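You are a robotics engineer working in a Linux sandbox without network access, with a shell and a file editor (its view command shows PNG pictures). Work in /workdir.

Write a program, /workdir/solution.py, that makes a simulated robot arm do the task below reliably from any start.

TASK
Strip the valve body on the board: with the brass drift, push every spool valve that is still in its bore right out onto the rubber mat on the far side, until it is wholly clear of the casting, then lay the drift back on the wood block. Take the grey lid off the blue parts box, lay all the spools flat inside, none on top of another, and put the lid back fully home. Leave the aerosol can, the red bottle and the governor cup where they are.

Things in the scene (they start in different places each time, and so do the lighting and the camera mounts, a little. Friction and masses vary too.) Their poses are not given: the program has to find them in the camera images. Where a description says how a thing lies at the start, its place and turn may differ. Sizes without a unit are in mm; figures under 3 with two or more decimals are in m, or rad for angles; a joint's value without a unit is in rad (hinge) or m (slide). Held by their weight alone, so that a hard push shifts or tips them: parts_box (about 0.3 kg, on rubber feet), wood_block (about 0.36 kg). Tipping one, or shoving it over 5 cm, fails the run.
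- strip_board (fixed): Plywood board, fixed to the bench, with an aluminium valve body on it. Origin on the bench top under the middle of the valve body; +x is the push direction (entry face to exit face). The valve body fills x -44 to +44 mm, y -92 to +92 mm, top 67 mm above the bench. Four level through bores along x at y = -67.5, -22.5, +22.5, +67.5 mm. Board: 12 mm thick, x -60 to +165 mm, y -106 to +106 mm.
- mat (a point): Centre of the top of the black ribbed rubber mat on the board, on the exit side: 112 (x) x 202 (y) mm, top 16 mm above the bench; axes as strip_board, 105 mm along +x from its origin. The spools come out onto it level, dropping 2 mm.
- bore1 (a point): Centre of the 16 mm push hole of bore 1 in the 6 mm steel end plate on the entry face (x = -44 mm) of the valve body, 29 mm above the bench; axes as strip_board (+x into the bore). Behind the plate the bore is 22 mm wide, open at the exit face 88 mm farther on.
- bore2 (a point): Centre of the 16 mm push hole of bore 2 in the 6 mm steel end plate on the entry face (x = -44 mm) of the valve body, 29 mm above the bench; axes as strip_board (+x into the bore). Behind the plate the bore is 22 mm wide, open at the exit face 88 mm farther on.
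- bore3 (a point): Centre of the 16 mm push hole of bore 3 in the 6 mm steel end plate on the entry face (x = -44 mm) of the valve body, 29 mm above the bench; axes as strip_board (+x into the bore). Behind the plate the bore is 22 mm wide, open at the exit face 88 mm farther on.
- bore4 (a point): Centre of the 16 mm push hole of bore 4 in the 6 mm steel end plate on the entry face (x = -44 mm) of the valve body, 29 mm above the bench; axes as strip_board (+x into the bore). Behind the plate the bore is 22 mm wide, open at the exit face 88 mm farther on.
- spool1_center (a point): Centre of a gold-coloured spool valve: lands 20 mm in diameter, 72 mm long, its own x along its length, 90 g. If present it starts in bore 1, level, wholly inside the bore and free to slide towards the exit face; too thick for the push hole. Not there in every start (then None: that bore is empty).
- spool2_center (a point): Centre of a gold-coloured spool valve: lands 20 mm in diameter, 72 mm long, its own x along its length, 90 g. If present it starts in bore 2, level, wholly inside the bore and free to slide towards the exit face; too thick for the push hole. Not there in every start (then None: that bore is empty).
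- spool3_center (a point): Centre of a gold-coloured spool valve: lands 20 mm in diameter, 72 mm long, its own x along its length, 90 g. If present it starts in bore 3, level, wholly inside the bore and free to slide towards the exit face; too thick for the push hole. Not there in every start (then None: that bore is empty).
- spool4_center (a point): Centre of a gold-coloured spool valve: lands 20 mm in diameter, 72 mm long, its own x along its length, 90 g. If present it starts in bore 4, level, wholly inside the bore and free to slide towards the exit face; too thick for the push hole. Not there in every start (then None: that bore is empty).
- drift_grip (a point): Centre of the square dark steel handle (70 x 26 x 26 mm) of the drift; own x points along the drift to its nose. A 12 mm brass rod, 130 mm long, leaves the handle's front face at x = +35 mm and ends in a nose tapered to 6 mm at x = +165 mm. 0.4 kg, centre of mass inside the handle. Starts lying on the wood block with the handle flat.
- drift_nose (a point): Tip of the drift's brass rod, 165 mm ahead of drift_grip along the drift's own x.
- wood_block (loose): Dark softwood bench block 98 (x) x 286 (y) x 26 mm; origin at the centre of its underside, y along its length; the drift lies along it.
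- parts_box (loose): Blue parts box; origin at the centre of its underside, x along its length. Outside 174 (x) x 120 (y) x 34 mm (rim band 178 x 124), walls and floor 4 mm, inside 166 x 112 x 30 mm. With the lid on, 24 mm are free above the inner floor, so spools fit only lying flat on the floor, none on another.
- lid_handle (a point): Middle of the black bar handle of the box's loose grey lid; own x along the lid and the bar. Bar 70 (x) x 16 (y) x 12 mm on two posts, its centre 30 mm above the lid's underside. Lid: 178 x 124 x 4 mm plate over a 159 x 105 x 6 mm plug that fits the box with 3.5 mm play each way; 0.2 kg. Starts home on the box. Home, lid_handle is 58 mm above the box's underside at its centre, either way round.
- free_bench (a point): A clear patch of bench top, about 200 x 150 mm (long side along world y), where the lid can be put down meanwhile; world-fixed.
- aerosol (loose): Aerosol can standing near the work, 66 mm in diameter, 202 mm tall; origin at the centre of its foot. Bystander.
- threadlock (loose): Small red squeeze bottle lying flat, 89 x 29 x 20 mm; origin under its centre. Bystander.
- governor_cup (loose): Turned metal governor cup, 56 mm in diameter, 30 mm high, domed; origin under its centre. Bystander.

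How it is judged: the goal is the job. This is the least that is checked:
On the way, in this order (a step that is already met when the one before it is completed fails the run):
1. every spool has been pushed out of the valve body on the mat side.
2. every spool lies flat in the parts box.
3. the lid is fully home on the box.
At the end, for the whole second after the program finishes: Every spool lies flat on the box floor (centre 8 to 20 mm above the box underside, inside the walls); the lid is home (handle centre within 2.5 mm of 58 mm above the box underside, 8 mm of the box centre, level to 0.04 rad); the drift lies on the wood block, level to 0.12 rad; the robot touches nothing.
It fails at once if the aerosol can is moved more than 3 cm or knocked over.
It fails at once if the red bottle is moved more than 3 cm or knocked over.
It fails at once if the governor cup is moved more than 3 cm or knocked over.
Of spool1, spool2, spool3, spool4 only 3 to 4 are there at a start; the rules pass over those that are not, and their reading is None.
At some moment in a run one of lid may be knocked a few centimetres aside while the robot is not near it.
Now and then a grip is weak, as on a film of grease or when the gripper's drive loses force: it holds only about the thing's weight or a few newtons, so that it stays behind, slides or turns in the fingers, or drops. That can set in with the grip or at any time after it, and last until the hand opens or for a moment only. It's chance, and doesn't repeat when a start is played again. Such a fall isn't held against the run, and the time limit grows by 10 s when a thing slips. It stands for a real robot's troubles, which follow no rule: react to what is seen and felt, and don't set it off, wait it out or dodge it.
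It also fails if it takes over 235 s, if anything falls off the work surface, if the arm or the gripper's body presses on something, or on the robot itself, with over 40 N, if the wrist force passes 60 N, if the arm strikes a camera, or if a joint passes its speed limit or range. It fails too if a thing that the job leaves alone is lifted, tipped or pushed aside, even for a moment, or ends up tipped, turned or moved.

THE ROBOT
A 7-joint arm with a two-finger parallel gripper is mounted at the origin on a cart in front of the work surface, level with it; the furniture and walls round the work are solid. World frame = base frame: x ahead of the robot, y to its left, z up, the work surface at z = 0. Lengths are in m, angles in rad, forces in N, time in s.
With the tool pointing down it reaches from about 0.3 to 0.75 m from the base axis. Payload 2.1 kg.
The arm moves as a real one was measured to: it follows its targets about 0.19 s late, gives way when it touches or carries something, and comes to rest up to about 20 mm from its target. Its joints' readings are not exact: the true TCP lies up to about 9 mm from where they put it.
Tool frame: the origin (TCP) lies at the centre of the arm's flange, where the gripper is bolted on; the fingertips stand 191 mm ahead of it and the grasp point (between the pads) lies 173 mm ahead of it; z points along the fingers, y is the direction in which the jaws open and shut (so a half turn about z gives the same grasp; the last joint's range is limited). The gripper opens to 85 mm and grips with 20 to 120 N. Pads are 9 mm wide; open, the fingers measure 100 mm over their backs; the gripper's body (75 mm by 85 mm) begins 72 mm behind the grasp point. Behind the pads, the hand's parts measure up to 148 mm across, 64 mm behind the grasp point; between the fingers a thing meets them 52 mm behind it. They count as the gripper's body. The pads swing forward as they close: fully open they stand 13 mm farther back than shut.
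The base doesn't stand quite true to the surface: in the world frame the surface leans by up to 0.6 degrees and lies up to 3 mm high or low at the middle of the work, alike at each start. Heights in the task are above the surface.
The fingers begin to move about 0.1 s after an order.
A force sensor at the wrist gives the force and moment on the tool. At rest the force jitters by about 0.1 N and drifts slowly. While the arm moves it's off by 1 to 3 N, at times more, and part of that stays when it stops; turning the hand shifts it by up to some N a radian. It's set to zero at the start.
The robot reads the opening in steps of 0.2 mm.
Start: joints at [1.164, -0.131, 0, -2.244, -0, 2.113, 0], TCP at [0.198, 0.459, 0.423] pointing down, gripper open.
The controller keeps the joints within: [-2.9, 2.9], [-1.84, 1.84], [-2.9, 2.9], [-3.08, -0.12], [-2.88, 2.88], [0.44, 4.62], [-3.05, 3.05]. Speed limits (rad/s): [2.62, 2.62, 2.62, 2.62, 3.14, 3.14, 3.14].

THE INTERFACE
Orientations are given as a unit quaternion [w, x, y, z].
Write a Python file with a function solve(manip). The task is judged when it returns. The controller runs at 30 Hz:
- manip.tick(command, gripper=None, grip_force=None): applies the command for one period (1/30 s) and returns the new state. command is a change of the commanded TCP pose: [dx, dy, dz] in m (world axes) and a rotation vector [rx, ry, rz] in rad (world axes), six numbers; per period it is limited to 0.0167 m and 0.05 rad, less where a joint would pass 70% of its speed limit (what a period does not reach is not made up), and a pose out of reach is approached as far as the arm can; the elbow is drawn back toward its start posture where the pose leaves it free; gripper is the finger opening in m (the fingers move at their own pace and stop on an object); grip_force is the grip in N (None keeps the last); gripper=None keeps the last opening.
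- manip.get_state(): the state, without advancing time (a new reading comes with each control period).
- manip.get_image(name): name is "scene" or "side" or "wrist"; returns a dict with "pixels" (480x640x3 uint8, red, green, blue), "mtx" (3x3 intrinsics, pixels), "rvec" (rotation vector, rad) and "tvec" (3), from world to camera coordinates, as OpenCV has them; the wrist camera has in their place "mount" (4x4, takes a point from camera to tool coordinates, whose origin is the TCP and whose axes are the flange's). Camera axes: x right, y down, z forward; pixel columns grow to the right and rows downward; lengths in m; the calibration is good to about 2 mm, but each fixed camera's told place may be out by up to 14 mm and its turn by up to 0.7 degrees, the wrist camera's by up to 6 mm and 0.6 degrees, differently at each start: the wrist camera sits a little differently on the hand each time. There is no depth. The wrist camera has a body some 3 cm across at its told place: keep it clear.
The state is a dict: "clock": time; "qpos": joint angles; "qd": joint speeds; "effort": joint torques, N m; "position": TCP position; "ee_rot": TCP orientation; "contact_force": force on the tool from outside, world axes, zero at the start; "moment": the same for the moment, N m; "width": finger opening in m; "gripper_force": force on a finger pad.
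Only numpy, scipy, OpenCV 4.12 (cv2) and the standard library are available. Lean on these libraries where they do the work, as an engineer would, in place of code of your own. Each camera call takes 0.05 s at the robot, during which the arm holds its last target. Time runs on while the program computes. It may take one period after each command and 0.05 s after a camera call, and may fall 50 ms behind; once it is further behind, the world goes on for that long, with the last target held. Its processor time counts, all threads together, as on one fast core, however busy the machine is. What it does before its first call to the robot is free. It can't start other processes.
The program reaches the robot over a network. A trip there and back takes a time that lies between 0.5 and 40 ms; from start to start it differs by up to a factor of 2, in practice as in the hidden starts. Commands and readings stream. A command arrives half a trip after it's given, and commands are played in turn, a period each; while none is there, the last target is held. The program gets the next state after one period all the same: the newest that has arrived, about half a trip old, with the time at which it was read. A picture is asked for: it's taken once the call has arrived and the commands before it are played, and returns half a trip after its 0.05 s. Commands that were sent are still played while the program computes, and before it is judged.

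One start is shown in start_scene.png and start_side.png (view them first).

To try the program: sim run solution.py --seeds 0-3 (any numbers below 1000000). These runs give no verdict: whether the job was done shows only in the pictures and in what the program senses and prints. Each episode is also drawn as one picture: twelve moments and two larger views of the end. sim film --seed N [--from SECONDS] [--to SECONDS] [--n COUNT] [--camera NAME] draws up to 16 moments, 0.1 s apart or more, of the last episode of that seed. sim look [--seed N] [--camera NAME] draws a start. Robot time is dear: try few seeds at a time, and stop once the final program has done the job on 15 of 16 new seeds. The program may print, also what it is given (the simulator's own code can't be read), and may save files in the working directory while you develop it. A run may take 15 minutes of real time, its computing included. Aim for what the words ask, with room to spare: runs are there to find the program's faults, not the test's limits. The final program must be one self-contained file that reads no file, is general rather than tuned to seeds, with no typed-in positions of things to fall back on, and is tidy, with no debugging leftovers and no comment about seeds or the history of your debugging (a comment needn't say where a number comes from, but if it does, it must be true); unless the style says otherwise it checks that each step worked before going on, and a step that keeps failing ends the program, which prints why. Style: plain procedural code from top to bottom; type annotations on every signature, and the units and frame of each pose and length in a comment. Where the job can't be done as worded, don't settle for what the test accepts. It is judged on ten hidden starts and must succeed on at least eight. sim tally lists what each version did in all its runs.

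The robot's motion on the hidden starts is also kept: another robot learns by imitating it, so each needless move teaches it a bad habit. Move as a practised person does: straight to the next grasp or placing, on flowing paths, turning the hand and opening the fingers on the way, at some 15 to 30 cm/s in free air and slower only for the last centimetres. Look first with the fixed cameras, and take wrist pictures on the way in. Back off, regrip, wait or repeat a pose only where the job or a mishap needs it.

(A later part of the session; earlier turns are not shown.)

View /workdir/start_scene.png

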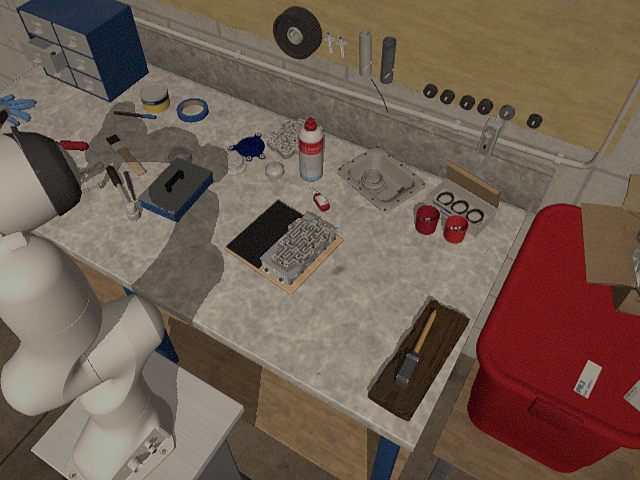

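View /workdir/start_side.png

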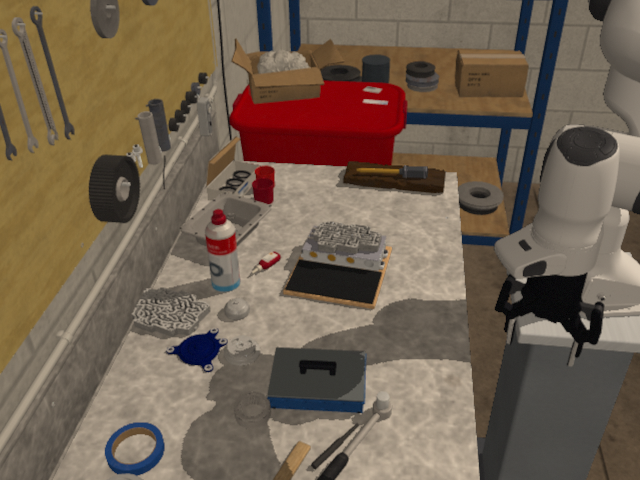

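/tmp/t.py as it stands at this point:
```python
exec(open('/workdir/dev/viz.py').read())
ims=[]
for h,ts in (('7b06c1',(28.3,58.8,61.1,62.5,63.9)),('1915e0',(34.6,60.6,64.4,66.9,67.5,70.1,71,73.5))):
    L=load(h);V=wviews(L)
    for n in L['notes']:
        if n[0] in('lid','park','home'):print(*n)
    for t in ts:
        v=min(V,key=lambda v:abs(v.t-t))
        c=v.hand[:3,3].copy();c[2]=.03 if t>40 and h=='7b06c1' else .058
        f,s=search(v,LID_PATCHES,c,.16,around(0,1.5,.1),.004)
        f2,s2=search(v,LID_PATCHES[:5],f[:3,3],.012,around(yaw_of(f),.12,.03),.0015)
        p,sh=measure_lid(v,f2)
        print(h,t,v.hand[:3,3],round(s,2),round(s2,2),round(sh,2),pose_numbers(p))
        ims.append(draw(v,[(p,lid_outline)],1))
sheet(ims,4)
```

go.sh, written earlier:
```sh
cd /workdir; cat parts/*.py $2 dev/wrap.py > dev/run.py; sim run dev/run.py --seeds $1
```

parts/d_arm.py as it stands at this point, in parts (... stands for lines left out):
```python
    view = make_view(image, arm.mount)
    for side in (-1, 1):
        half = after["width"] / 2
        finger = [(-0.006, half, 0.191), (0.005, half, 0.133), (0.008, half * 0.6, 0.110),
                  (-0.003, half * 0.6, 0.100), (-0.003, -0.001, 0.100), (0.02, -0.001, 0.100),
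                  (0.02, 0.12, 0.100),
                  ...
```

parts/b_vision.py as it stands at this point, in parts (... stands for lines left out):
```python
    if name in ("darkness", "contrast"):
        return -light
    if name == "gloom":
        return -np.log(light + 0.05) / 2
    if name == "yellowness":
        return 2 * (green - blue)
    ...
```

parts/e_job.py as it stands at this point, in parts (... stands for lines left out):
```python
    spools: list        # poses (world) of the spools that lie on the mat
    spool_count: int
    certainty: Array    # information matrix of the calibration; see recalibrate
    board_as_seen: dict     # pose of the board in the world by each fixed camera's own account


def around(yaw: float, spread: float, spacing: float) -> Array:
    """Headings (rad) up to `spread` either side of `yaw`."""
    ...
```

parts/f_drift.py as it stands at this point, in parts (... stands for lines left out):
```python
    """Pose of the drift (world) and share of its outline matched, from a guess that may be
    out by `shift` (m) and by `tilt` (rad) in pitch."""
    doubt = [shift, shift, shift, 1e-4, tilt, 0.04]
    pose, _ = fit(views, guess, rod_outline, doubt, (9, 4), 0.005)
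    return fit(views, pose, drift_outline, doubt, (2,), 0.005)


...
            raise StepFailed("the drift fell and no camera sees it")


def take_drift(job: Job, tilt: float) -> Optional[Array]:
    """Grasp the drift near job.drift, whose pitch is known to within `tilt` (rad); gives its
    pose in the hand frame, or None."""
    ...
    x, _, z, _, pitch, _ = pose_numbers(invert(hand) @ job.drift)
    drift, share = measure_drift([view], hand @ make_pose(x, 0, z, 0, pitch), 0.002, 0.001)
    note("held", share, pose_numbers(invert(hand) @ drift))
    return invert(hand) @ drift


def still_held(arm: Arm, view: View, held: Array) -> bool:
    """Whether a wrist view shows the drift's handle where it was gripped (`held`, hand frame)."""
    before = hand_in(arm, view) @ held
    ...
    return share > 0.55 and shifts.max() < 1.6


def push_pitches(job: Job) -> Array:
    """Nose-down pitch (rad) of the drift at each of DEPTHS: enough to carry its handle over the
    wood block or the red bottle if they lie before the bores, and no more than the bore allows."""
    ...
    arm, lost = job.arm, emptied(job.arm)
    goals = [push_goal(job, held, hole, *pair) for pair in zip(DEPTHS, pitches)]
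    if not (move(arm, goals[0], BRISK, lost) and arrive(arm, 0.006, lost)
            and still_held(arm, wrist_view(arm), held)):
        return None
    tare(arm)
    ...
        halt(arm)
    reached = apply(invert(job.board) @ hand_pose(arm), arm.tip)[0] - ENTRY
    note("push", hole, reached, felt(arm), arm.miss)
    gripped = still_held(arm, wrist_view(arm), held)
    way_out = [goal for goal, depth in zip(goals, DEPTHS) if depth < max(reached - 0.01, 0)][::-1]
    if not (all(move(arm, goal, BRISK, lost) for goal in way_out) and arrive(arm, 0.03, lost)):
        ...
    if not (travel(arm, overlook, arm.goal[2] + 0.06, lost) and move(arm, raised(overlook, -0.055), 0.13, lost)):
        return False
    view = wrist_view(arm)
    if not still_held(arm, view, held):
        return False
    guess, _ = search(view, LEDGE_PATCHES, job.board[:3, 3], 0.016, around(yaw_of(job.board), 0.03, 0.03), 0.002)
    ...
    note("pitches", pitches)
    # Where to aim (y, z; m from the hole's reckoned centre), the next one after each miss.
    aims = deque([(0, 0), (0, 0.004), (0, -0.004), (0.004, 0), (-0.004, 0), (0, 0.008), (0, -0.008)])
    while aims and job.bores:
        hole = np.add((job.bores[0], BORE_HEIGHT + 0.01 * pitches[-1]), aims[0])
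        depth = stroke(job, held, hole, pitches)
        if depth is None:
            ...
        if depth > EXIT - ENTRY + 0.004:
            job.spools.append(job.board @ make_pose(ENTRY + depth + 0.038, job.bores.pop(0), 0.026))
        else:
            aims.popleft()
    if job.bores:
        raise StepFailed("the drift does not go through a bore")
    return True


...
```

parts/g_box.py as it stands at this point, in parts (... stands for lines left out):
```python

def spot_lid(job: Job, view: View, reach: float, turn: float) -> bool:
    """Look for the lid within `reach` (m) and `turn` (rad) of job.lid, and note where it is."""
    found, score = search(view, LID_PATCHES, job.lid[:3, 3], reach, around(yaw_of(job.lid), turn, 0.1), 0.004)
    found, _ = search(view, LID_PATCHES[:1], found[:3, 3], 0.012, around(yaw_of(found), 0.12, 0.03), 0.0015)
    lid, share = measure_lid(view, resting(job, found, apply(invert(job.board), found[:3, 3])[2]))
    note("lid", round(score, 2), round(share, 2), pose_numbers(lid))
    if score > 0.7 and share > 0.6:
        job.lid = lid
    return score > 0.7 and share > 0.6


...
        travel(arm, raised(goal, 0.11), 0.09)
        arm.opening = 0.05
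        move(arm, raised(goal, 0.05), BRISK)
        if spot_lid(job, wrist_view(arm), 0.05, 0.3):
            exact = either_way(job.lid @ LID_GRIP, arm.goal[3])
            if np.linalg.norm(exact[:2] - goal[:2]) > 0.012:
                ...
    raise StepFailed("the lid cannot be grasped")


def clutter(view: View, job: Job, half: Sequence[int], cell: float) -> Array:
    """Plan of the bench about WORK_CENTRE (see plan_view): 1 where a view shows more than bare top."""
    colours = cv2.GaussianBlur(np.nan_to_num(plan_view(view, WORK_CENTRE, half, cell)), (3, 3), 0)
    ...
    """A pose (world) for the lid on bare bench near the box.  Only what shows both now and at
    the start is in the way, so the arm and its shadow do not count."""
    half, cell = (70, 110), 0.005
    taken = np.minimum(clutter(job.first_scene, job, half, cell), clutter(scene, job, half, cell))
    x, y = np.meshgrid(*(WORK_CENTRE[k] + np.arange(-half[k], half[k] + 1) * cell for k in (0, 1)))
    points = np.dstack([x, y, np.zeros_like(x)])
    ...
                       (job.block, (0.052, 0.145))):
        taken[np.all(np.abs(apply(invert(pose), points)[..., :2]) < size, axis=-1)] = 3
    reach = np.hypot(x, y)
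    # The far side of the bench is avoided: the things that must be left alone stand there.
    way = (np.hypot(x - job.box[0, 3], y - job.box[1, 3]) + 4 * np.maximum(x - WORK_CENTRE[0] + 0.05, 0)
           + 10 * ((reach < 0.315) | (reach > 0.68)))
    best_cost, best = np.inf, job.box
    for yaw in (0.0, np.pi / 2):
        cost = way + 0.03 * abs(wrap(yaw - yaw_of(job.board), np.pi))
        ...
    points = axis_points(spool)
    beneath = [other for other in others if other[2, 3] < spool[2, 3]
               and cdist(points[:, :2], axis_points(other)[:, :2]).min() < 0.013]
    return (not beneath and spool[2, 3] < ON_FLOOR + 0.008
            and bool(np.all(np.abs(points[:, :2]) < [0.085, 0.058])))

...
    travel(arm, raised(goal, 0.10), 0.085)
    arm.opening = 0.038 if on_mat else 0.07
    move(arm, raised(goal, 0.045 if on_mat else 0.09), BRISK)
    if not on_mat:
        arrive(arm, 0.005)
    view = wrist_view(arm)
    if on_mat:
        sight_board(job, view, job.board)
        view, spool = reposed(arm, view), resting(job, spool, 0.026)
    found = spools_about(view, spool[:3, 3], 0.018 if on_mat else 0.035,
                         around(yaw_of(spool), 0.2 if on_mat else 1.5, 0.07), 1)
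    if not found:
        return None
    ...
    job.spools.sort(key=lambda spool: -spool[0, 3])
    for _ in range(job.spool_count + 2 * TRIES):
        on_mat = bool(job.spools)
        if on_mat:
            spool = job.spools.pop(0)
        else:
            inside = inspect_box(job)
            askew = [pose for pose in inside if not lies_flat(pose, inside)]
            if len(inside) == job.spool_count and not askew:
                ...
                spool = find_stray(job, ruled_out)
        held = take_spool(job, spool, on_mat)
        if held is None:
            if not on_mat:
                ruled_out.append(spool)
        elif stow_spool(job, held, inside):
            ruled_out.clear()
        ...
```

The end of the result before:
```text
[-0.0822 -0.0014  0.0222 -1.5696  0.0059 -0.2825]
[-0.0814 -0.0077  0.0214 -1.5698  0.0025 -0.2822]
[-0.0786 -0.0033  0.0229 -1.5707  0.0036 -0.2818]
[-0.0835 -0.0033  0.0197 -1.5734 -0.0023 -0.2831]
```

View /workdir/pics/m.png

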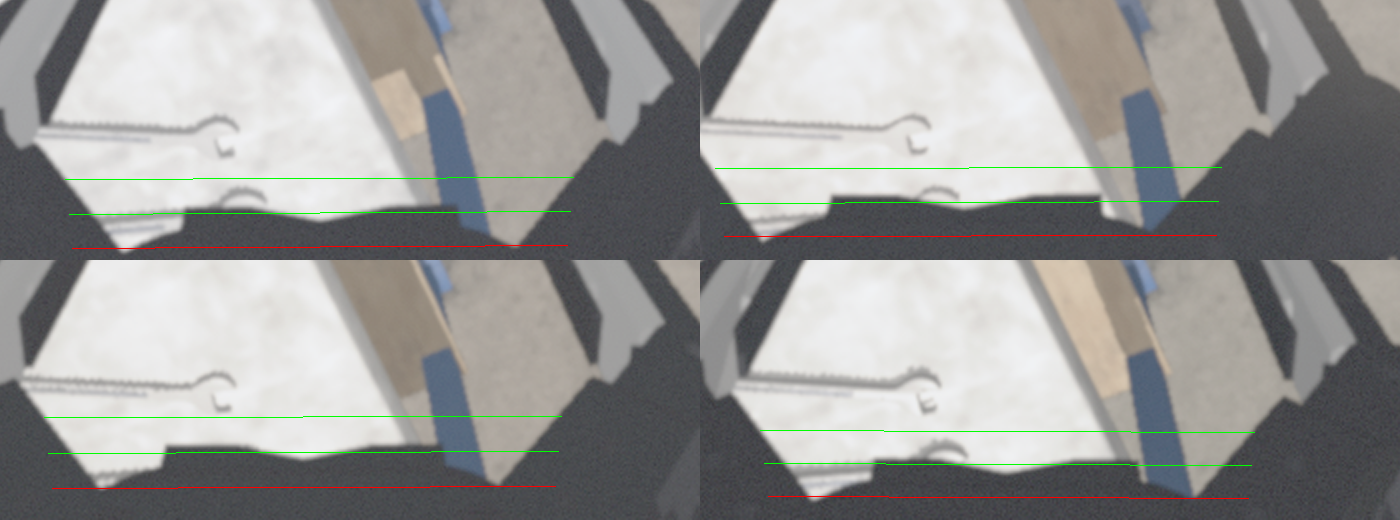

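```bash
cd /workdir; export OPENBLAS_NUM_THREADS=1; python3 - <<'E'
exec(open('dev/ed.py').read())
ed('d_arm.py',('        finger = [(-0.006','        polygon ='),'''        finger = [(-0.006, half, 0.191), (0.005, half, 0.133), (-0.012, half * 0.6, 0.100),
                  (-0.012, -0.001, 0.100), (0.02, -0.001, 0.100), (0.02, 0.12, 0.100),
                  (-0.016, 0.11, 0.120), (-0.016, half + 0.02, 0.150), (-0.008, half + 0.012, 0.191)]
''')
ed('b_vision.py','-np.log(light + 0.05) / 2','np.log(0.45 / (light + 0.05)) / 2')
E
python3 /tmp/t.py | grep -v '^lid'
```

View /workdir/pics/m.png

```text
park 0.2125686601868909 [0.32   0.3    0.     1.5708 0.     0.    ]
7b06c1 28.3 [ 0.4719 -0.43    0.0591] 0.18 0.23 0.0 [ 0.4624 -0.5155  0.058  -1.07    0.      0.    ]
7b06c1 58.8 [0.4734 0.1964 0.1043] 0.25 0.35 0.09 [ 0.5483  0.3137  0.0277 -0.0113  0.0003  0.0048]
7b06c1 61.1 [0.4925 0.2255 0.1035] 0.26 0.34 0.09 [ 0.44    0.2784  0.0345  0.8045 -0.0169 -0.0288]
7b06c1 62.5 [0.3302 0.2951 0.1378] 0.41 0.45 0.77 [0.2763 0.2911 0.0323 1.5744 0.004  0.0015]
7b06c1 63.9 [0.3189 0.3004 0.2621] 0.39 0.44 0.86 [ 0.2779  0.2908  0.0312  1.5724  0.0066 -0.0068]
park 0.20148460600325557 [0.6    0.27   0.     1.5708 0.     0.    ]
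home [ -2.5456  -0.1402   3.2352 -25.4237  -4.5822]
home [-0.2317 -0.6923  1.8798 -5.4834  1.492 ]
1915e0 34.6 [ 0.4602 -0.4293  0.0547] 0.21 0.24 0.0 [ 0.4477 -0.5158  0.058  -1.08    0.      0.    ]
1915e0 60.6 [0.5892 0.266  0.1379] 0.34 0.37 0.46 [ 0.5607  0.1614  0.0552  0.1731 -0.0042 -0.0002]
1915e0 64.4 [0.4316 0.2461 0.1069] 0.39 0.42 0.0 [ 0.4661  0.2461  0.058  -0.02    0.      0.    ]
1915e0 66.9 [0.4204 0.2472 0.1457] 0.45 0.48 0.89 [ 0.4215  0.2471  0.0624  0.1621 -0.0072  0.0012]
1915e0 67.5 [0.421  0.247  0.1591] 0.43 0.46 0.83 [ 0.4214  0.247   0.0628  0.1617 -0.0066  0.0011]
1915e0 70.1 [0.5338 0.2654 0.1489] 0.39 0.41 0.16 [0.6052 0.2705 0.0546 0.0407 0.0044 0.0034]
1915e0 71 [0.4356 0.2508 0.1126] 0.39 0.41 0.18 [ 0.4745  0.2532  0.0583  0.1245  0.0012 -0.001 ]
1915e0 73.5 [0.4209 0.2471 0.146 ] 0.44 0.47 0.89 [ 0.4215  0.2465  0.0619  0.1636 -0.0104  0.0061]
```

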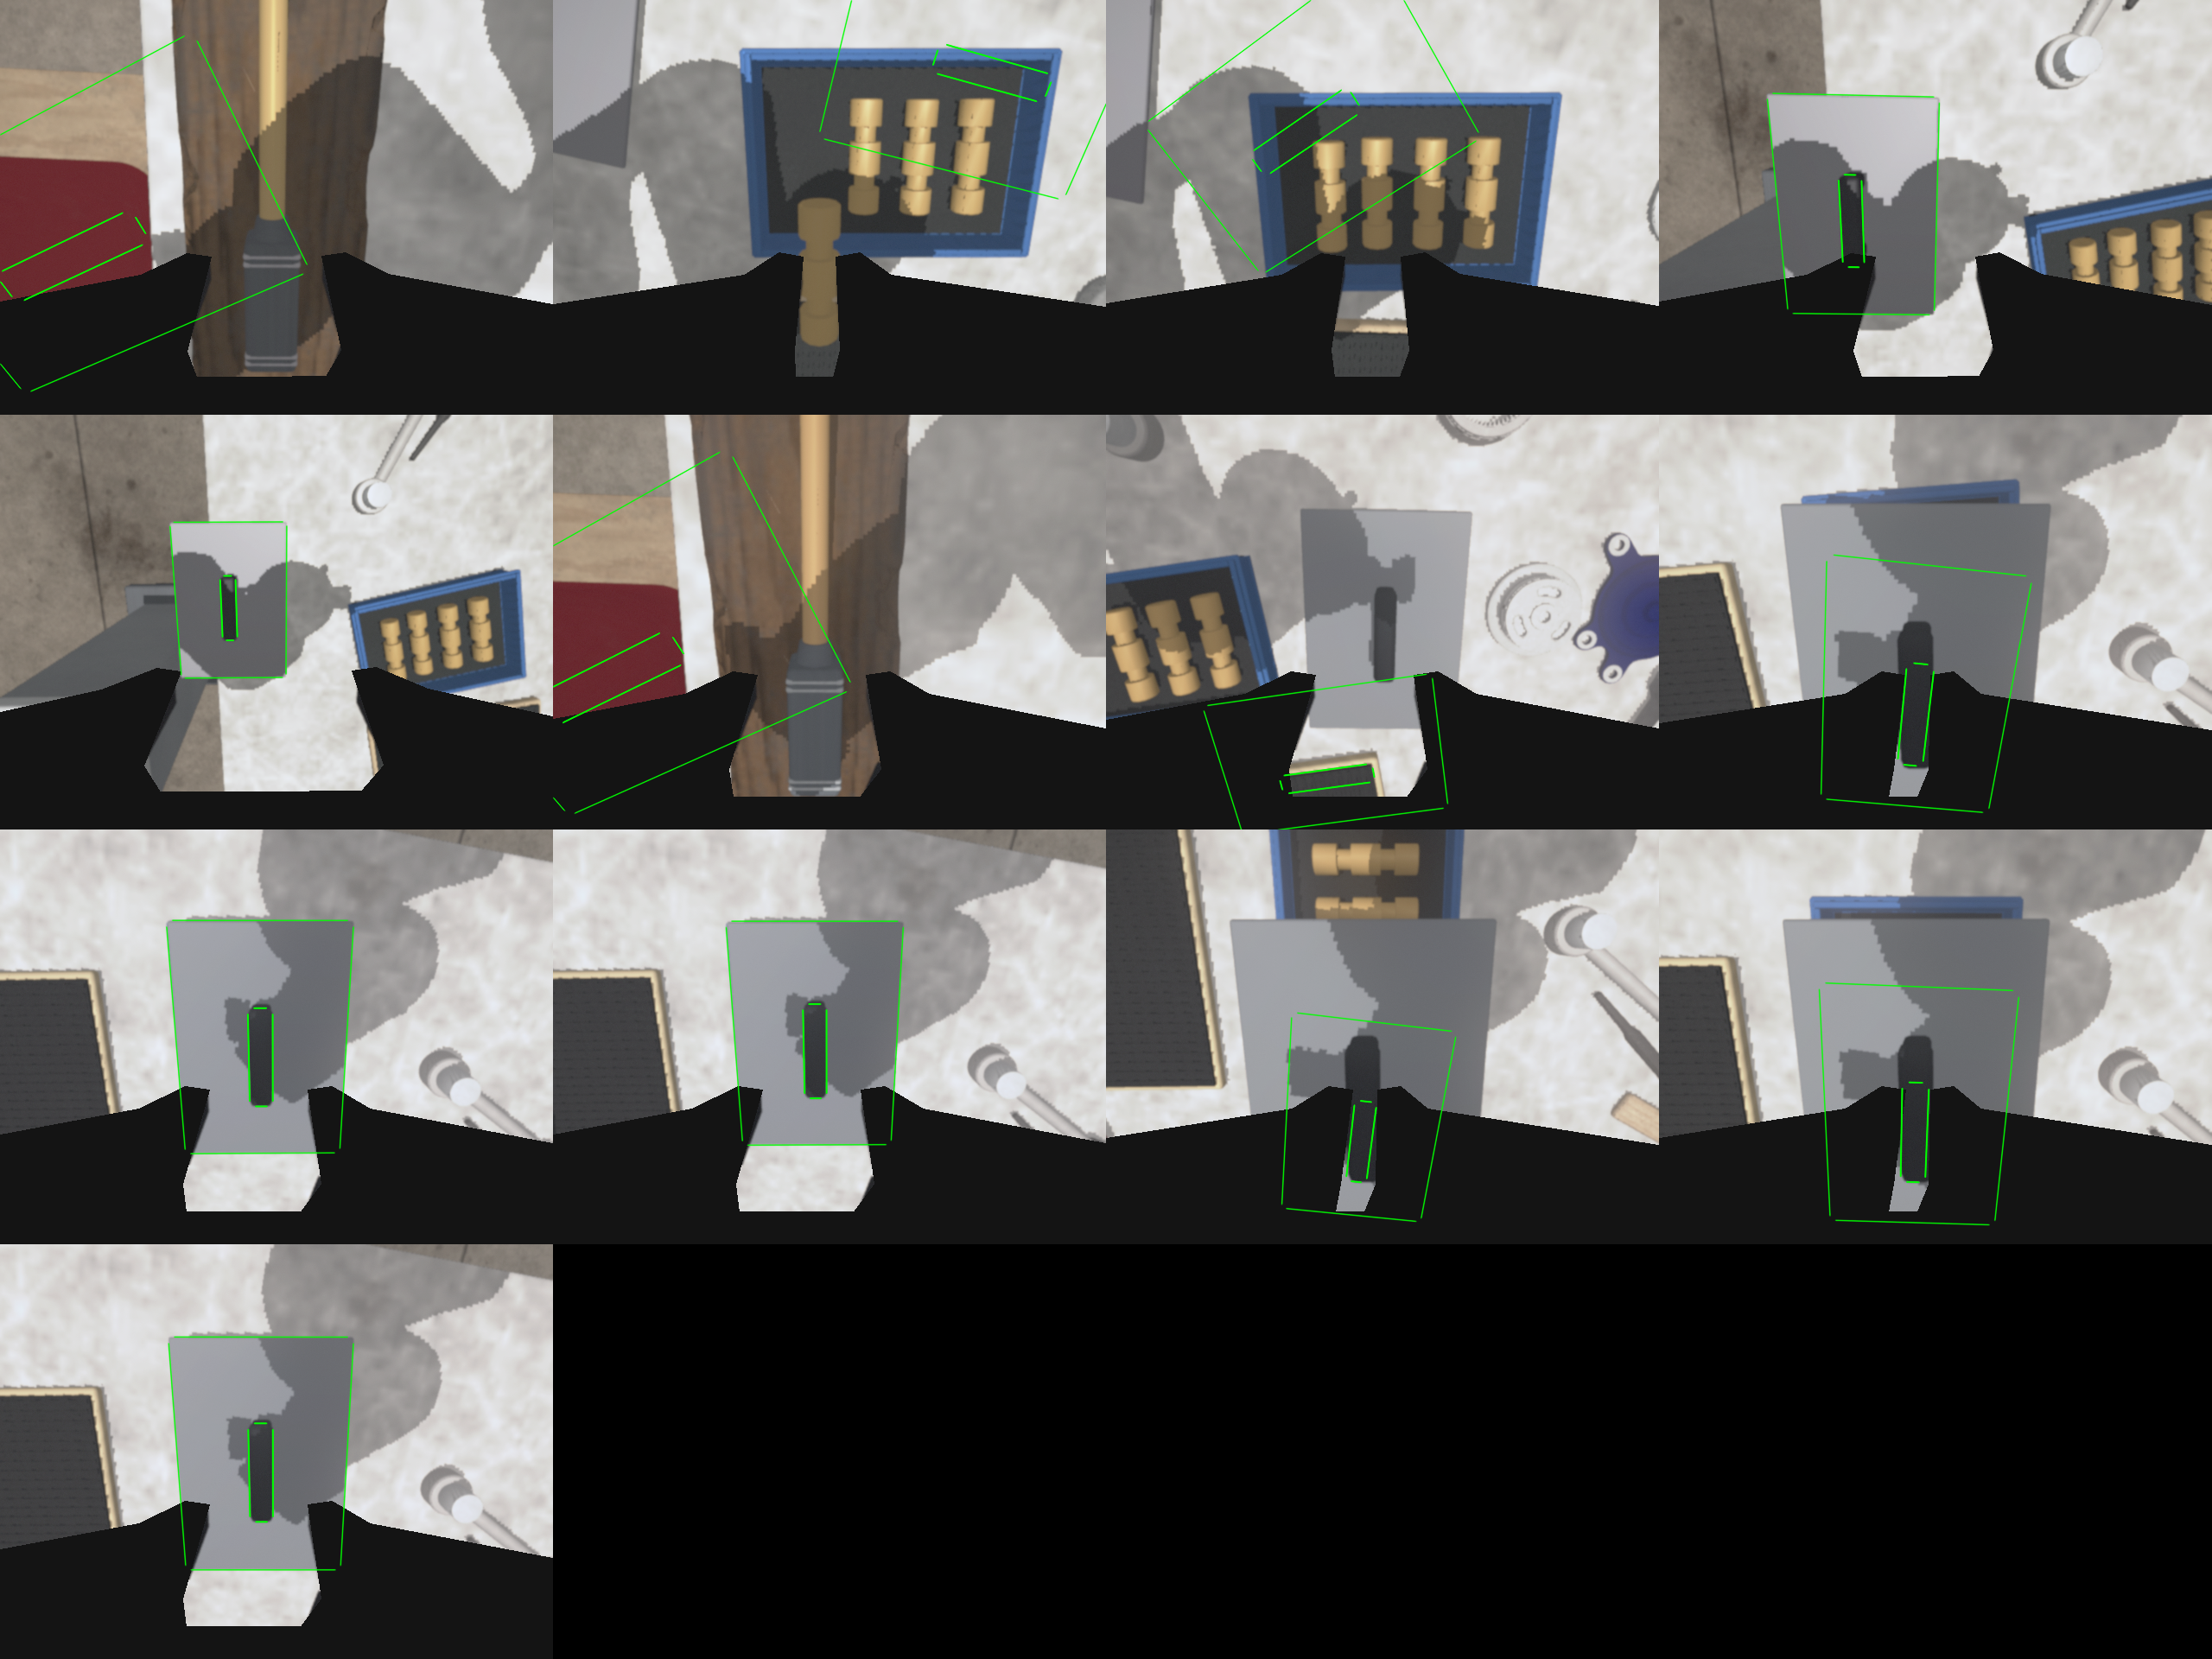

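```bash
cd /workdir; export OPENBLAS_NUM_THREADS=1; python3 - <<'E'
exec(open('dev/ed.py').read())
ed('d_arm.py','(-0.012, half * 0.6, 0.100)','(-0.011, half * 0.6, 0.100)','(-0.012, -0.001, 0.100)','(-0.011, -0.001, 0.100)',
'def halt(','''def come_over(arm: Arm, within: float) -> None:
    """Let the hand come `within` (m) of the vertical through the last goal."""
    for _ in range(12):
        if np.linalg.norm(hand_pose(arm)[:2, 3] - arm.goal[:2]) < within:
            break
        step(arm)


def halt(''')
ed('e_job.py',"camera's own account\n","camera's own account\n    ring_rows: Optional[Array] = None   # pixel rows of the drift's rings when it was gripped\n")
ed('f_drift.py','doubt, (9, 4), 0.005)','doubt, (9, 3), 0.005)','doubt, (2,), 0.005)','doubt, (4, 2, 2), 0.005)',
'''    return invert(hand) @ drift

''','''    job.ring_rows = ring_rows(view, drift)
    return invert(hand) @ drift

''',
'def take_drift(','''def ring_rows(view: View, drift: Array) -> Array:
    """Pixel rows of the rear and front rings of a drift near a pose (world); NaN if not seen."""
    seen, share = fit([view], drift, ring_outline, [0.003, 1e-4, 0.003, 1e-4, 0.03, 1e-4], (3, 2), 0.004)
    rows = project(view, apply(seen, [(-0.027, 0, 0.013), (0.027, 0, 0.013)]))[:, 1]
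    note("rings", round(share, 2), np.round(rows, 1))
    return rows if share > 0.55 else np.full(2, np.nan)


def take_drift(''',
('def still_held','def push_pitches'),'''def still_held(job: Job, view: View, held: Array) -> bool:
    """Whether a wrist view shows the drift's handle where it was gripped (`held`, hand frame)."""
    return bool(np.abs(ring_rows(view, hand_in(job.arm, view) @ held) - job.ring_rows).max() < 1.4)


''',
'and still_held(arm, wrist','and still_held(job, wrist','gripped = still_held(arm,','gripped = still_held(job,','not still_held(arm, view','not still_held(job, view',
'''    while aims and job.bores:
''','''    misses = 0
    while job.bores:
''',
'''            aims.popleft()
    if job.bores:
        raise StepFailed("the drift does not go through a bore")
''','''            aims.rotate(-1)
            misses += 1
            if misses > len(aims):
                raise StepFailed("the drift does not go through a bore")
''')
ed('g_box.py','search(view, LID_PATCHES[:1], ','search(view, LID_PATCHES, ',
'''    if score > 0.7 and share > 0.6:
        job.lid = lid
    return score > 0.7 and share > 0.6''','''    seen = score > 0.2 and share > 0.6
    if seen:
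        job.lid = lid
    return seen''',
'''        if spot_lid(job, wrist_view(arm), 0.05, 0.3):''','''        come_over(arm, 0.025)
        if spot_lid(job, wrist_view(arm), 0.07, 0.4):''',
'def clutter(view: View, job: Job, ','def clutter(view: View, ','clutter(job.first_scene, job, half, cell), clutter(scene, job, half, cell)','clutter(job.first_scene, half, cell), clutter(scene, half, cell)',
('    # The far side of','    best_cost, best = np.inf'),'''    # The things that must be left alone stand on the far side, and the near side has the bench's edge.
    way = (np.hypot(x - job.box[0, 3], y - job.box[1, 3]) + 4 * np.maximum(x - WORK_CENTRE[0] + 0.05, 0)
           + 4 * np.maximum(WORK_CENTRE[0] - 0.17 - x, 0) + 10 * ((reach < 0.315) | (reach > 0.68)))
''',
'''    if not on_mat:
        arrive(arm, 0.005)
''','''    if on_mat:
        come_over(arm, 0.02)
    else:
        arrive(arm, 0.005)
''',
'ON_FLOOR + 0.008','ON_FLOOR + 0.011')
E
bash dev/go.sh 7
```

```text
seed 7: ran (58.97 s, 0.94 s of it while the program computed)
  peaks (forces smoothed over 0.04 s; joint_speed as a share of its limit): {'wrist_N': 7.71, 'joint_speed': 0.45}
  printed:
    0 bores [ 0.66 -0.07  0.56  0.62]
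    3.6 sight 0.99 [  0.1314 -22.4878   4.4174  33.9006   2.0124 -14.1592]
    3.6   cal 0.6 [ 0.      0.0025  0.0001 -0.0041  0.0027 -0.0038  0.0005] [ 0.5946  0.0182  0.      1.4806  0.0005 -0.0017]
    3.9 sight 1.0 [ 0.0324  4.0236 -0.2045  1.0056 -0.1711  0.1667]
    3.9   cal 4.5 [ 0.      0.0048 -0.0014 -0.0013  0.0147  0.0045  0.0101] [ 0.5948  0.0214  0.0012  1.4641 -0.0017 -0.0032]
    4.9 drift high 0.9322033898305084 [ 0.5899 -0.3561  0.0396 -2.9731  0.0035 -0.0007]
    5.5 drift low 0.9661016949152542 [-0.3764 -0.0352  0.0389  1.8463  0.0001  0.0001]
    5.5   cal 0.0 [ 0.      0.0047 -0.0015 -0.0013  0.0147  0.0045  0.0101] [ 0.5948  0.0213  0.0011  1.464  -0.0019 -0.0032]
    6.8 grasp 0.021442000000000003 [1.1385 1.3626 1.6685]
    6.8 held 0.9183673469387755 [-0.0174 -0.0002 -0.0098 -0.0002  0.0001 -0.    ]
    6.8 rings 1.0 [428.9 310.3]
    9.4 rings 1.0 [429.1 310.5]
    9.4 sight 0.91 [-4.9732  3.6088 -4.3675 -2.0308 -0.4644 -1.1146]
    9.4   cal 5.9 [ 0.      0.0035  0.0045 -0.003   0.0199  0.0009  0.0123] [ 0.5905  0.0246  0.0001  1.4637 -0.0024  0.0011]
    9.4 pitches [0.125  0.125  0.125  0.1127 0.0886 0.0747]
    10.6 rings 1.0 [429.1 310.3]
    12.7 push [-0.0675  0.0297] 0.0954028431183076 [ 0.367  -0.613   1.5925] [ 0.0006  0.0023 -0.0021]
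    12.7 rings 1.0 [428.6 310.8]
    14.8 rings 1.0 [429.1 310.4]
    16.9 push [0.0225 0.0297] 0.09532288202661639 [ 0.8167 -1.0251  2.129 ] [ 0.0009  0.0022 -0.0017]
    16.9 rings 1.0 [428.6 310.8]
    18.7 rings 1.0 [429.2 310.4]
    20.9 push [0.0675 0.0297] 0.09552572132604892 [ 0.1683 -0.6627  2.316 ] [ 0.0003  0.002  -0.0016]
    20.9 rings 1.0 [428.6 310.8]
    24.6 down [0.1603 1.4681 0.9999] [ 0.832   0.4652 -0.2698]
    25.6 laid 0.9489795918367347 [-0.0004 -0.0009  0.0013 -0.0079 -0.0055  0.    ]
    28.5 lid 0.37 0.94 [ 0.5414  0.3081  0.0607 -0.1834 -0.0122  0.0122]
    30.1 grasp 0.012835000000000001 [-0.7856 -0.6224 -0.5108]
    30.1 park 0.2024485806255842 [0.355  0.265  0.     1.5708 0.     0.    ]
    32.7 down [-1.2486 -0.5319  0.8349] [-1.6149  0.1404 -0.178 ]
    35.1 sight 0.9 [-0.8017  1.5735 -1.3527 -1.5326 -9.5213  4.9153]
    35.1   cal 2.2 [ 0.      0.0009  0.0015 -0.003   0.0149  0.0004  0.0156] [ 0.5905  0.0214  0.0012  1.4602 -0.0025  0.0005]
    35.1 spool 0.88 [ 0.0903 -0.066   0.0261  0.0094  0.0025 -0.0004]
    36.4 grasp 0.01661 [-0.5857  0.9505  1.1275]
    37.7 box 0.78 [ 0.5481  0.3061  0.0029 -0.1854  0.0066  0.0002]
    37.7   cal 0.3 [ 0.      0.0017  0.0011 -0.0022  0.0151 -0.0002  0.0157] [ 0.5905  0.0211  0.0011  1.4597 -0.0031  0.0008]
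    38.7 down [ 0.1177 -0.2322  1.8579] [ 1.4379 -0.3782 -0.1374]
    40.5 sight 0.97 [-0.0452 -0.169  -1.0361 -0.8616 -7.4705 -3.7232]
    40.5   cal 0.7 [ 0.      0.0016  0.0012 -0.0032  0.0138  0.0005  0.0173] [ 0.5902  0.0207  0.0007  1.4583 -0.0034 -0.0001]
    40.5 spool 0.82 [0.0906 0.0229 0.026  0.0004 0.0034 0.0001]
    41.8 grasp 0.01661 [-0.872   0.6065  1.7309]
    43.1 box 0.79 [ 0.548   0.3055  0.0027 -0.187   0.0021  0.0029]
    43.1   cal 0.4 [ 0.      0.0019  0.001  -0.0028  0.0139  0.0001  0.0174] [ 0.5902  0.0206  0.0006  1.4581 -0.0039  0.0003]
    43.1 in box (array([ 0.052, -0.   ,  0.017, -1.562,  0.007]), 1.0)
    44.1 down [ 0.4247 -0.4386  1.6679] [ 0.2793  0.1391 -1.2358]
    45.8 sight 0.93 [-0.038  -0.287  -0.6974  0.4339 -5.9678 -6.8499]
    45.8   cal 1.0 [ 0.      0.0021  0.0002 -0.0029  0.0134  0.      0.0183] [ 0.5901  0.0199  0.0005  1.4564 -0.0042 -0.0009]
    45.8 spool 0.8 [0.0906 0.0688 0.0259 0.0151 0.0041 0.001 ]
    47.1 grasp 0.01661 [-0.0644  0.9376  2.1914]
    48.4 box 0.84 [ 0.548   0.3048  0.0026 -0.1891 -0.0018  0.0036]
    48.4   cal 0.3 [ 0.      0.0022  0.0002 -0.0027  0.0135 -0.0003  0.0183] [ 0.59    0.0199  0.0005  1.4564 -0.0045 -0.0005]
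    48.4 in box (array([ 0.018, -0.001,  0.017, -1.568,  0.018]), 1.0) (array([ 0.052, -0.   ,  0.016, -1.565, -0.003]), 1.0)
    49.4 down [-0.9634  0.0713  0.9234] [ 1.4619 -1.213  -0.3172]
    50.5 box 0.99 [ 0.5478  0.3049  0.0023 -0.189  -0.0005  0.0077]
    50.5   cal 0.1 [ 0.      0.0025  0.0002 -0.0026  0.0136 -0.0003  0.0182] [ 0.59    0.0199  0.0005  1.4565 -0.0047 -0.0004]
    50.5 in box (array([ 0.018, -0.   ,  0.02 , -1.571, -0.02 ]), 1.0) (array([ 0.052, -0.   ,  0.016,  1.573,  0.03 ]), 1.0) (array([-0.017,  0.001,  0.017, -1.566, -0.051]), 0.98)
    51.7 lid 0.46 0.96 [ 0.3571  0.2617  0.0321 -1.5702  0.0058  0.0018]
    53.3 grasp 0.012684 [-0.1204  0.3442  1.4429]
    55.3 lid in hand 0.9 [-0.0004  0.     -0.0054  3.1416 -0.0006  0.    ] [-0.0008  0.0001 -0.0056 -3.1408 -0.0004  0.0002]
    56.2 down [0.6528 0.5677 1.5861] [ 0.3025  1.333  -0.1622]
    57.5 home 0.84 [-0.512   0.782   2.5657  0.8791]
    done: 3 spools boxed, lid home, drift on its block
    log 6fe5d1
seed 7 drawn, picture: /workdir/pics/film_16_7.png
1 run
```

View /workdir/pics/film_16_7.png

```bash
cd /workdir; sim tally | tail -2; bash dev/go.sh 2 | grep -v ' cal \|rings'
```

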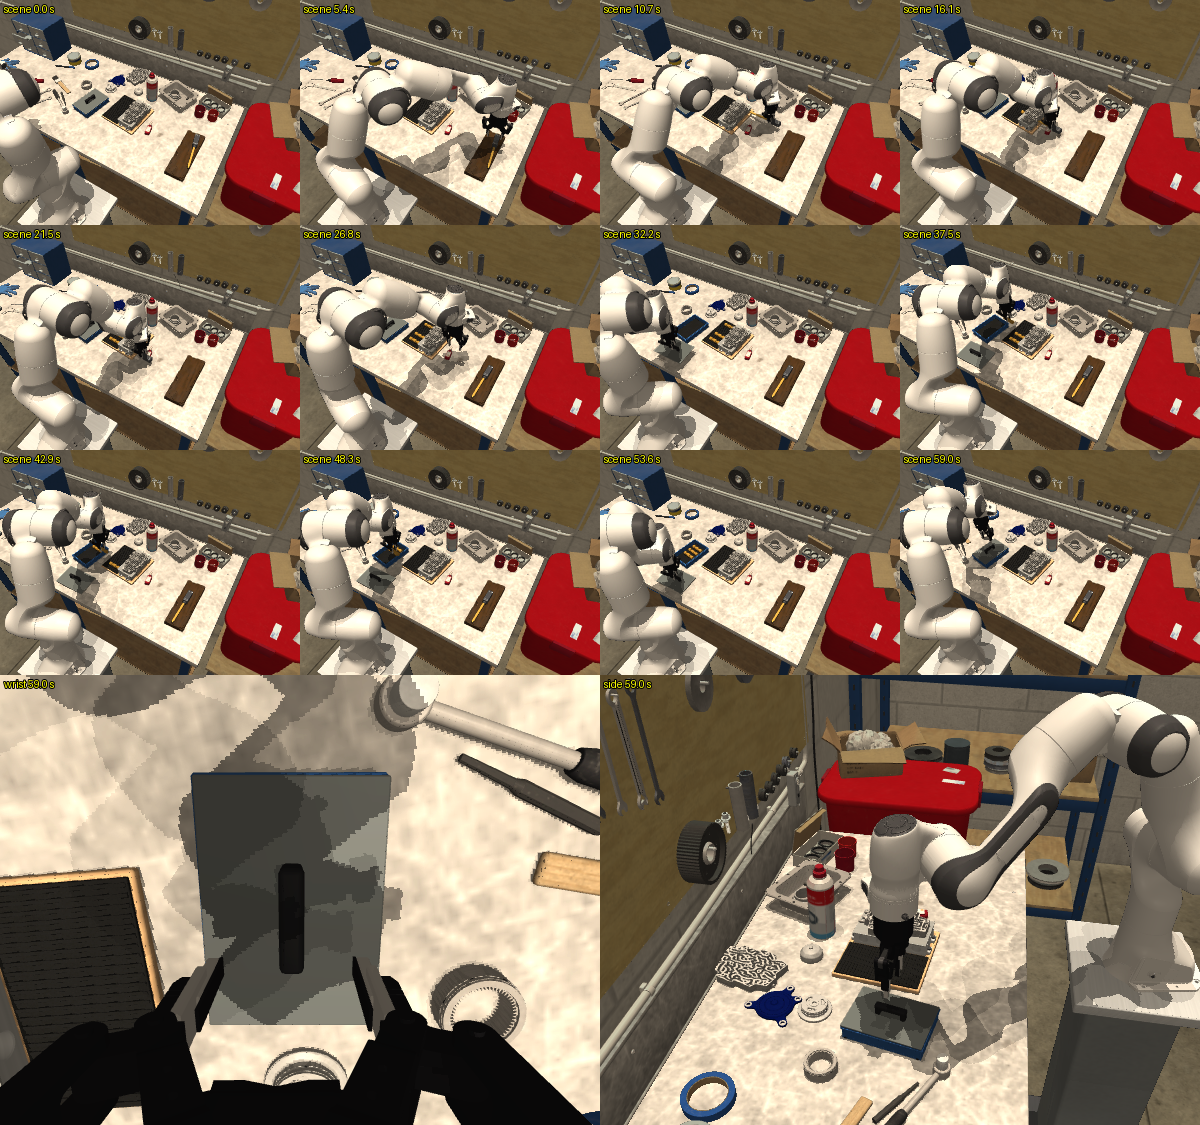

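```text
version 8, dev/run.py: 1 runs, on seeds 7; peak wrist force 8 N, highest fall 0 mm, largest shift of a thing to be left alone 0 mm
The program as it stands hasn't run.
seed 2: ran (99.43 s, 2.07 s of it while the program computed)
  peaks (forces smoothed over 0.04 s; joint_speed as a share of its limit): {'wrist_N': 8.67, 'joint_speed': 0.44}
  printed:
    0 bores [0.66 0.67 0.84 0.83]
    3.6 sight 0.81 [-16.6574 -19.1418   4.0923  10.1989  -1.1024  -6.5722]
    3.8 sight 1.0 [-2.4131  3.4866 -0.8047 -0.5354  1.6512  1.0891]
    4.6 drift high 0.8813559322033898 [ 0.5261 -0.2965  0.0394 -2.8564 -0.0013 -0.0016]
    5.2 drift low 0.9745762711864406 [-0.2459 -0.0129  0.039   1.9878 -0.0003 -0.    ]
    6.5 grasp 0.021593 [ 0.7239 -0.4318  1.3069]
    6.5 held 0.9 [-0.018  -0.0001 -0.0085 -0.001   0.0024 -0.    ]
    9.3 sight 0.92 [ 1.5589  0.5199 -1.6431  2.4009 -0.1656  0.4457]
    9.3 pitches [0.1296 0.1296 0.1296 0.1127 0.0886 0.0747]
    12.6 push [0.0675 0.0297] 0.09558458453638202 [ 0.0061 -1.1107  0.9329] [ 0.0005  0.0017 -0.0021]
    16.5 push [0.0225 0.0297] 0.09544191657345585 [-0.6857 -0.857   0.9272] [ 0.0004  0.0019 -0.0021]
    20.5 push [-0.0225  0.0297] 0.09506423925656311 [-1.1913 -0.5863  1.7753] [-0.      0.0023 -0.0017]
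    24.5 push [-0.0675  0.0297] 0.094825714715767 [-0.5516 -0.7685  2.1089] [-0.0007  0.0027 -0.0014]
    28.5 down [-1.2643  0.6322  2.6678] [ 0.928  -0.5963  1.34  ]
    29.4 laid 0.9693877551020408 [ 0.0013 -0.0008  0.0025 -0.0075 -0.0033  0.    ]
    31.9 lid 0.47 0.87 [ 0.5457  0.2688  0.0606 -0.1173 -0.0345  0.0253]
    33.6 grasp 0.012835000000000001 [-0.5799  0.6837  1.0787]
    33.6 park 0.19098574938656357 [0.36   0.245  0.     1.5708 0.     0.    ]
    36.2 down [-1.3287 -0.2555  1.3867] [-1.0975  0.0498  5.6127]
    38.6 sight 0.84 [-0.3075  0.776  -0.9224 -0.4913 -4.7535 -0.1471]
    38.6 spool 1.0 [ 0.0887 -0.0661  0.0259  0.0597  0.0012  0.0005]
    39.9 grasp 0.01661 [1.5022 0.9461 1.8026]
    a spool slipped
    41.7 sight 0.87 [-0.1461  0.4083 -0.2977 -0.4745 -5.0625 -0.4464]
    41.7 spool 1.0 [ 0.0888 -0.0208  0.026   0.0473  0.0017  0.0005]
    43.0 grasp 0.01661 [-0.0251 -0.439   1.4862]
    44.4 box 0.8 [ 0.5506  0.2665  0.0033 -0.1059  0.0042  0.0022]
    45.4 down [-0.0107 -0.7305  1.6504] [-0.2209 -0.5507 -0.7375]
    47.2 sight 0.91 [-0.1552 -0.4011  0.0156 -0.1661 -3.4315 -2.2728]
    47.2 spool 1.0 [0.0892 0.0238 0.0258 0.0264 0.0031 0.0003]
    48.5 grasp 0.01661 [-0.3704  0.8625  1.6836]
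    49.8 box 0.81 [ 0.551   0.2657  0.0035 -0.1095 -0.0009  0.0041]
    49.8 in box (array([ 0.052,  0.001,  0.018, -1.575, -0.025]), 1.0)
    50.8 down [-0.5533 -0.1811  1.0893] [-0.4605 -0.8834 -1.2437]
    52.6 sight 0.88 [-0.0559 -0.3372 -0.0187  0.5921 -3.73   -8.0585]
    52.6 spool 0.98 [0.089  0.0689 0.0258 0.0222 0.0043 0.001 ]
    54.0 grasp 0.01661 [0.2191 0.7856 1.7736]
    55.3 box 0.8 [ 0.5512  0.265   0.004  -0.1117 -0.0044  0.005 ]
    55.3 in box (array([ 0.018,  0.001,  0.018, -1.572, -0.025]), 1.0) (array([ 0.052,  0.001,  0.018, -1.554,  0.054]), 1.0)
    56.3 down [-0.7829  0.1139  1.8625] [ 0.3106  0.2941 -1.0484]
    57.4 box 0.99 [ 0.5512  0.2641  0.0044 -0.1118 -0.0026  0.0086]
    57.4 in box (array([ 0.018,  0.001,  0.018, -1.567,  0.009]), 1.0) (array([ 0.052,  0.001,  0.018, -1.568,  0.014]), 1.0) (array([-0.016,  0.001,  0.018, -1.571, -0.004]), 1.0)
    a spool is not lying in the box; fetching it
    57.4 stray side 0.775955319404602 [ 0.63   0.104  0.016 -0.1    0.     0.   ]
    61.1 box 0.96 [ 0.5514  0.2647  0.0042 -0.114  -0.0039  0.0049]
    61.1 in box (array([-0.016,  0.001,  0.017, -1.572, -0.016]), 1.0) (array([ 0.052,  0.001,  0.017, -1.573, -0.001]), 1.0) (array([ 0.018,  0.001,  0.017, -1.572, -0.008]), 1.0)
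    a spool is not lying in the box; fetching it
    61.1 stray side 0.6496245861053467 [ 0.55   0.116  0.016 -0.1    0.     0.   ]
    64.9 box 0.88 [ 0.5516  0.2647  0.0042 -0.1149 -0.0044  0.005 ]
    64.9 in box (array([ 0.052,  0.001,  0.018, -1.567,  0.016]), 1.0) (array([-0.016,  0.001,  0.017, -1.572, -0.001]), 1.0) (array([ 0.018,  0.001,  0.017, -1.57 ,  0.003]), 1.0)
    a spool is not lying in the box; fetching it
    64.9 stray side 0.5299420356750488 [ 0.254 -0.22   0.016 -1.5    0.     0.   ]
    70.2 box 0.83 [ 0.5516  0.2646  0.004  -0.112  -0.0026  0.0057]
    70.2 in box (array([-0.016,  0.001,  0.018, -1.57 , -0.02 ]), 1.0) (array([ 0.052,  0.001,  0.019, -1.573, -0.012]), 1.0) (array([ 0.018,  0.001,  0.018, -1.57 , -0.01 ]), 1.0)
    a spool is not lying in the box; fetching it
    70.2 stray side 0.5935875177383423 [ 0.258 -0.46   0.016 -0.9    0.     0.   ]
    76.8 box 0.79 [ 0.5518  0.2643  0.0035 -0.1115 -0.0027  0.0088]
    76.8 in box (array([-0.016,  0.001,  0.019, -1.572, -0.018]), 1.0) (array([0.052, 0.001, 0.019, 1.561, 0.032]), 1.0) (array([ 0.017,  0.001,  0.019, -1.57 , -0.008]), 1.0)
    a spool is not lying in the box; fetching it
    76.8 stray side 0.4812764823436737 [ 0.626 -0.024  0.016 -1.3    0.     0.   ]
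    78.5 spool 0.16 [ 0.07   -0.0715  0.0138 -2.939  -0.0063 -0.0014]
    79.8 box 0.84 [ 0.5513  0.2644  0.0037 -0.112  -0.0002  0.0059]
    79.8 in box (array([ 0.052,  0.001,  0.019, -1.574, -0.013]), 1.0) (array([-0.016,  0.001,  0.019, -1.569, -0.025]), 1.0) (array([ 0.018,  0.001,  0.019, -1.57 , -0.015]), 1.0)
    a spool is not lying in the box; fetching it
    79.8 stray side 0.4595012664794922 [ 0.47   0.124  0.016 -0.1    0.     0.   ]
    83.6 box 0.84 [ 0.5517  0.2643  0.0042 -0.1165 -0.0054  0.0038]
    83.6 in box (array([ 0.052,  0.001,  0.018, -1.553,  0.045]), 1.0) (array([-0.016,  0.001,  0.017, -1.57 ,  0.012]), 1.0) (array([ 0.018,  0.001,  0.017, -1.566,  0.01 ]), 1.0)
    a spool is not lying in the box; fetching it
    83.6 stray side 0.5299743413925171 [ 0.63   0.04   0.016 -1.5    0.     0.   ]
    85.1 spool 1.0 [ 0.0887 -0.0677  0.0257 -3.0802  0.0144 -0.0008]
    86.7 grasp 0.01661 [ 0.3814 -0.0443  1.2176]
    88.3 box 0.79 [ 0.551   0.2649  0.0041 -0.1127 -0.0069  0.0043]
    88.3 in box (array([ 0.018,  0.001,  0.017, -1.56 ,  0.032]), 1.0) (array([ 0.052,  0.001,  0.018, -1.569,  0.   ]), 1.0) (array([-0.016,  0.001,  0.017, -1.569,  0.016]), 1.0)
    89.3 down [-0.5788 -0.5705  1.5807] [ 0.4983  0.4106 -0.5859]
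    90.5 box 0.96 [ 0.5512  0.264   0.004  -0.1119 -0.0057  0.0067]
    90.5 in box (array([ 0.018,  0.001,  0.017, -1.568,  0.006]), 1.0) (array([-0.051,  0.   ,  0.017, -1.579, -0.016]), 1.0) (array([ 0.053,  0.001,  0.017, -1.563,  0.024]), 1.0) (array([-0.016,  0.001,  0.017, -1.572, -0.008]), 1.0)
    91.8 lid 0.5 0.91 [ 0.3952  0.2166  0.0333 -1.5642  0.0042  0.0138]
    93.6 grasp 0.012684 [0.3617 0.2844 1.0902]
    95.7 lid in hand 0.8 [-0.0003  0.     -0.0051 -3.1416 -0.0011  0.    ] [ 0.0001 -0.     -0.0077 -3.1414 -0.0012  0.0001]
    96.6 down [0.2347 0.1643 1.6079] [-0.1347 -0.5008 -0.0745]
    97.9 home 0.77 [-1.079   0.306   3.4935  0.6939]
    done: 4 spools boxed, lid home, drift on its block
    log f6c592
seed 2 drawn, picture: /workdir/pics/film_17_2.png
1 run
```

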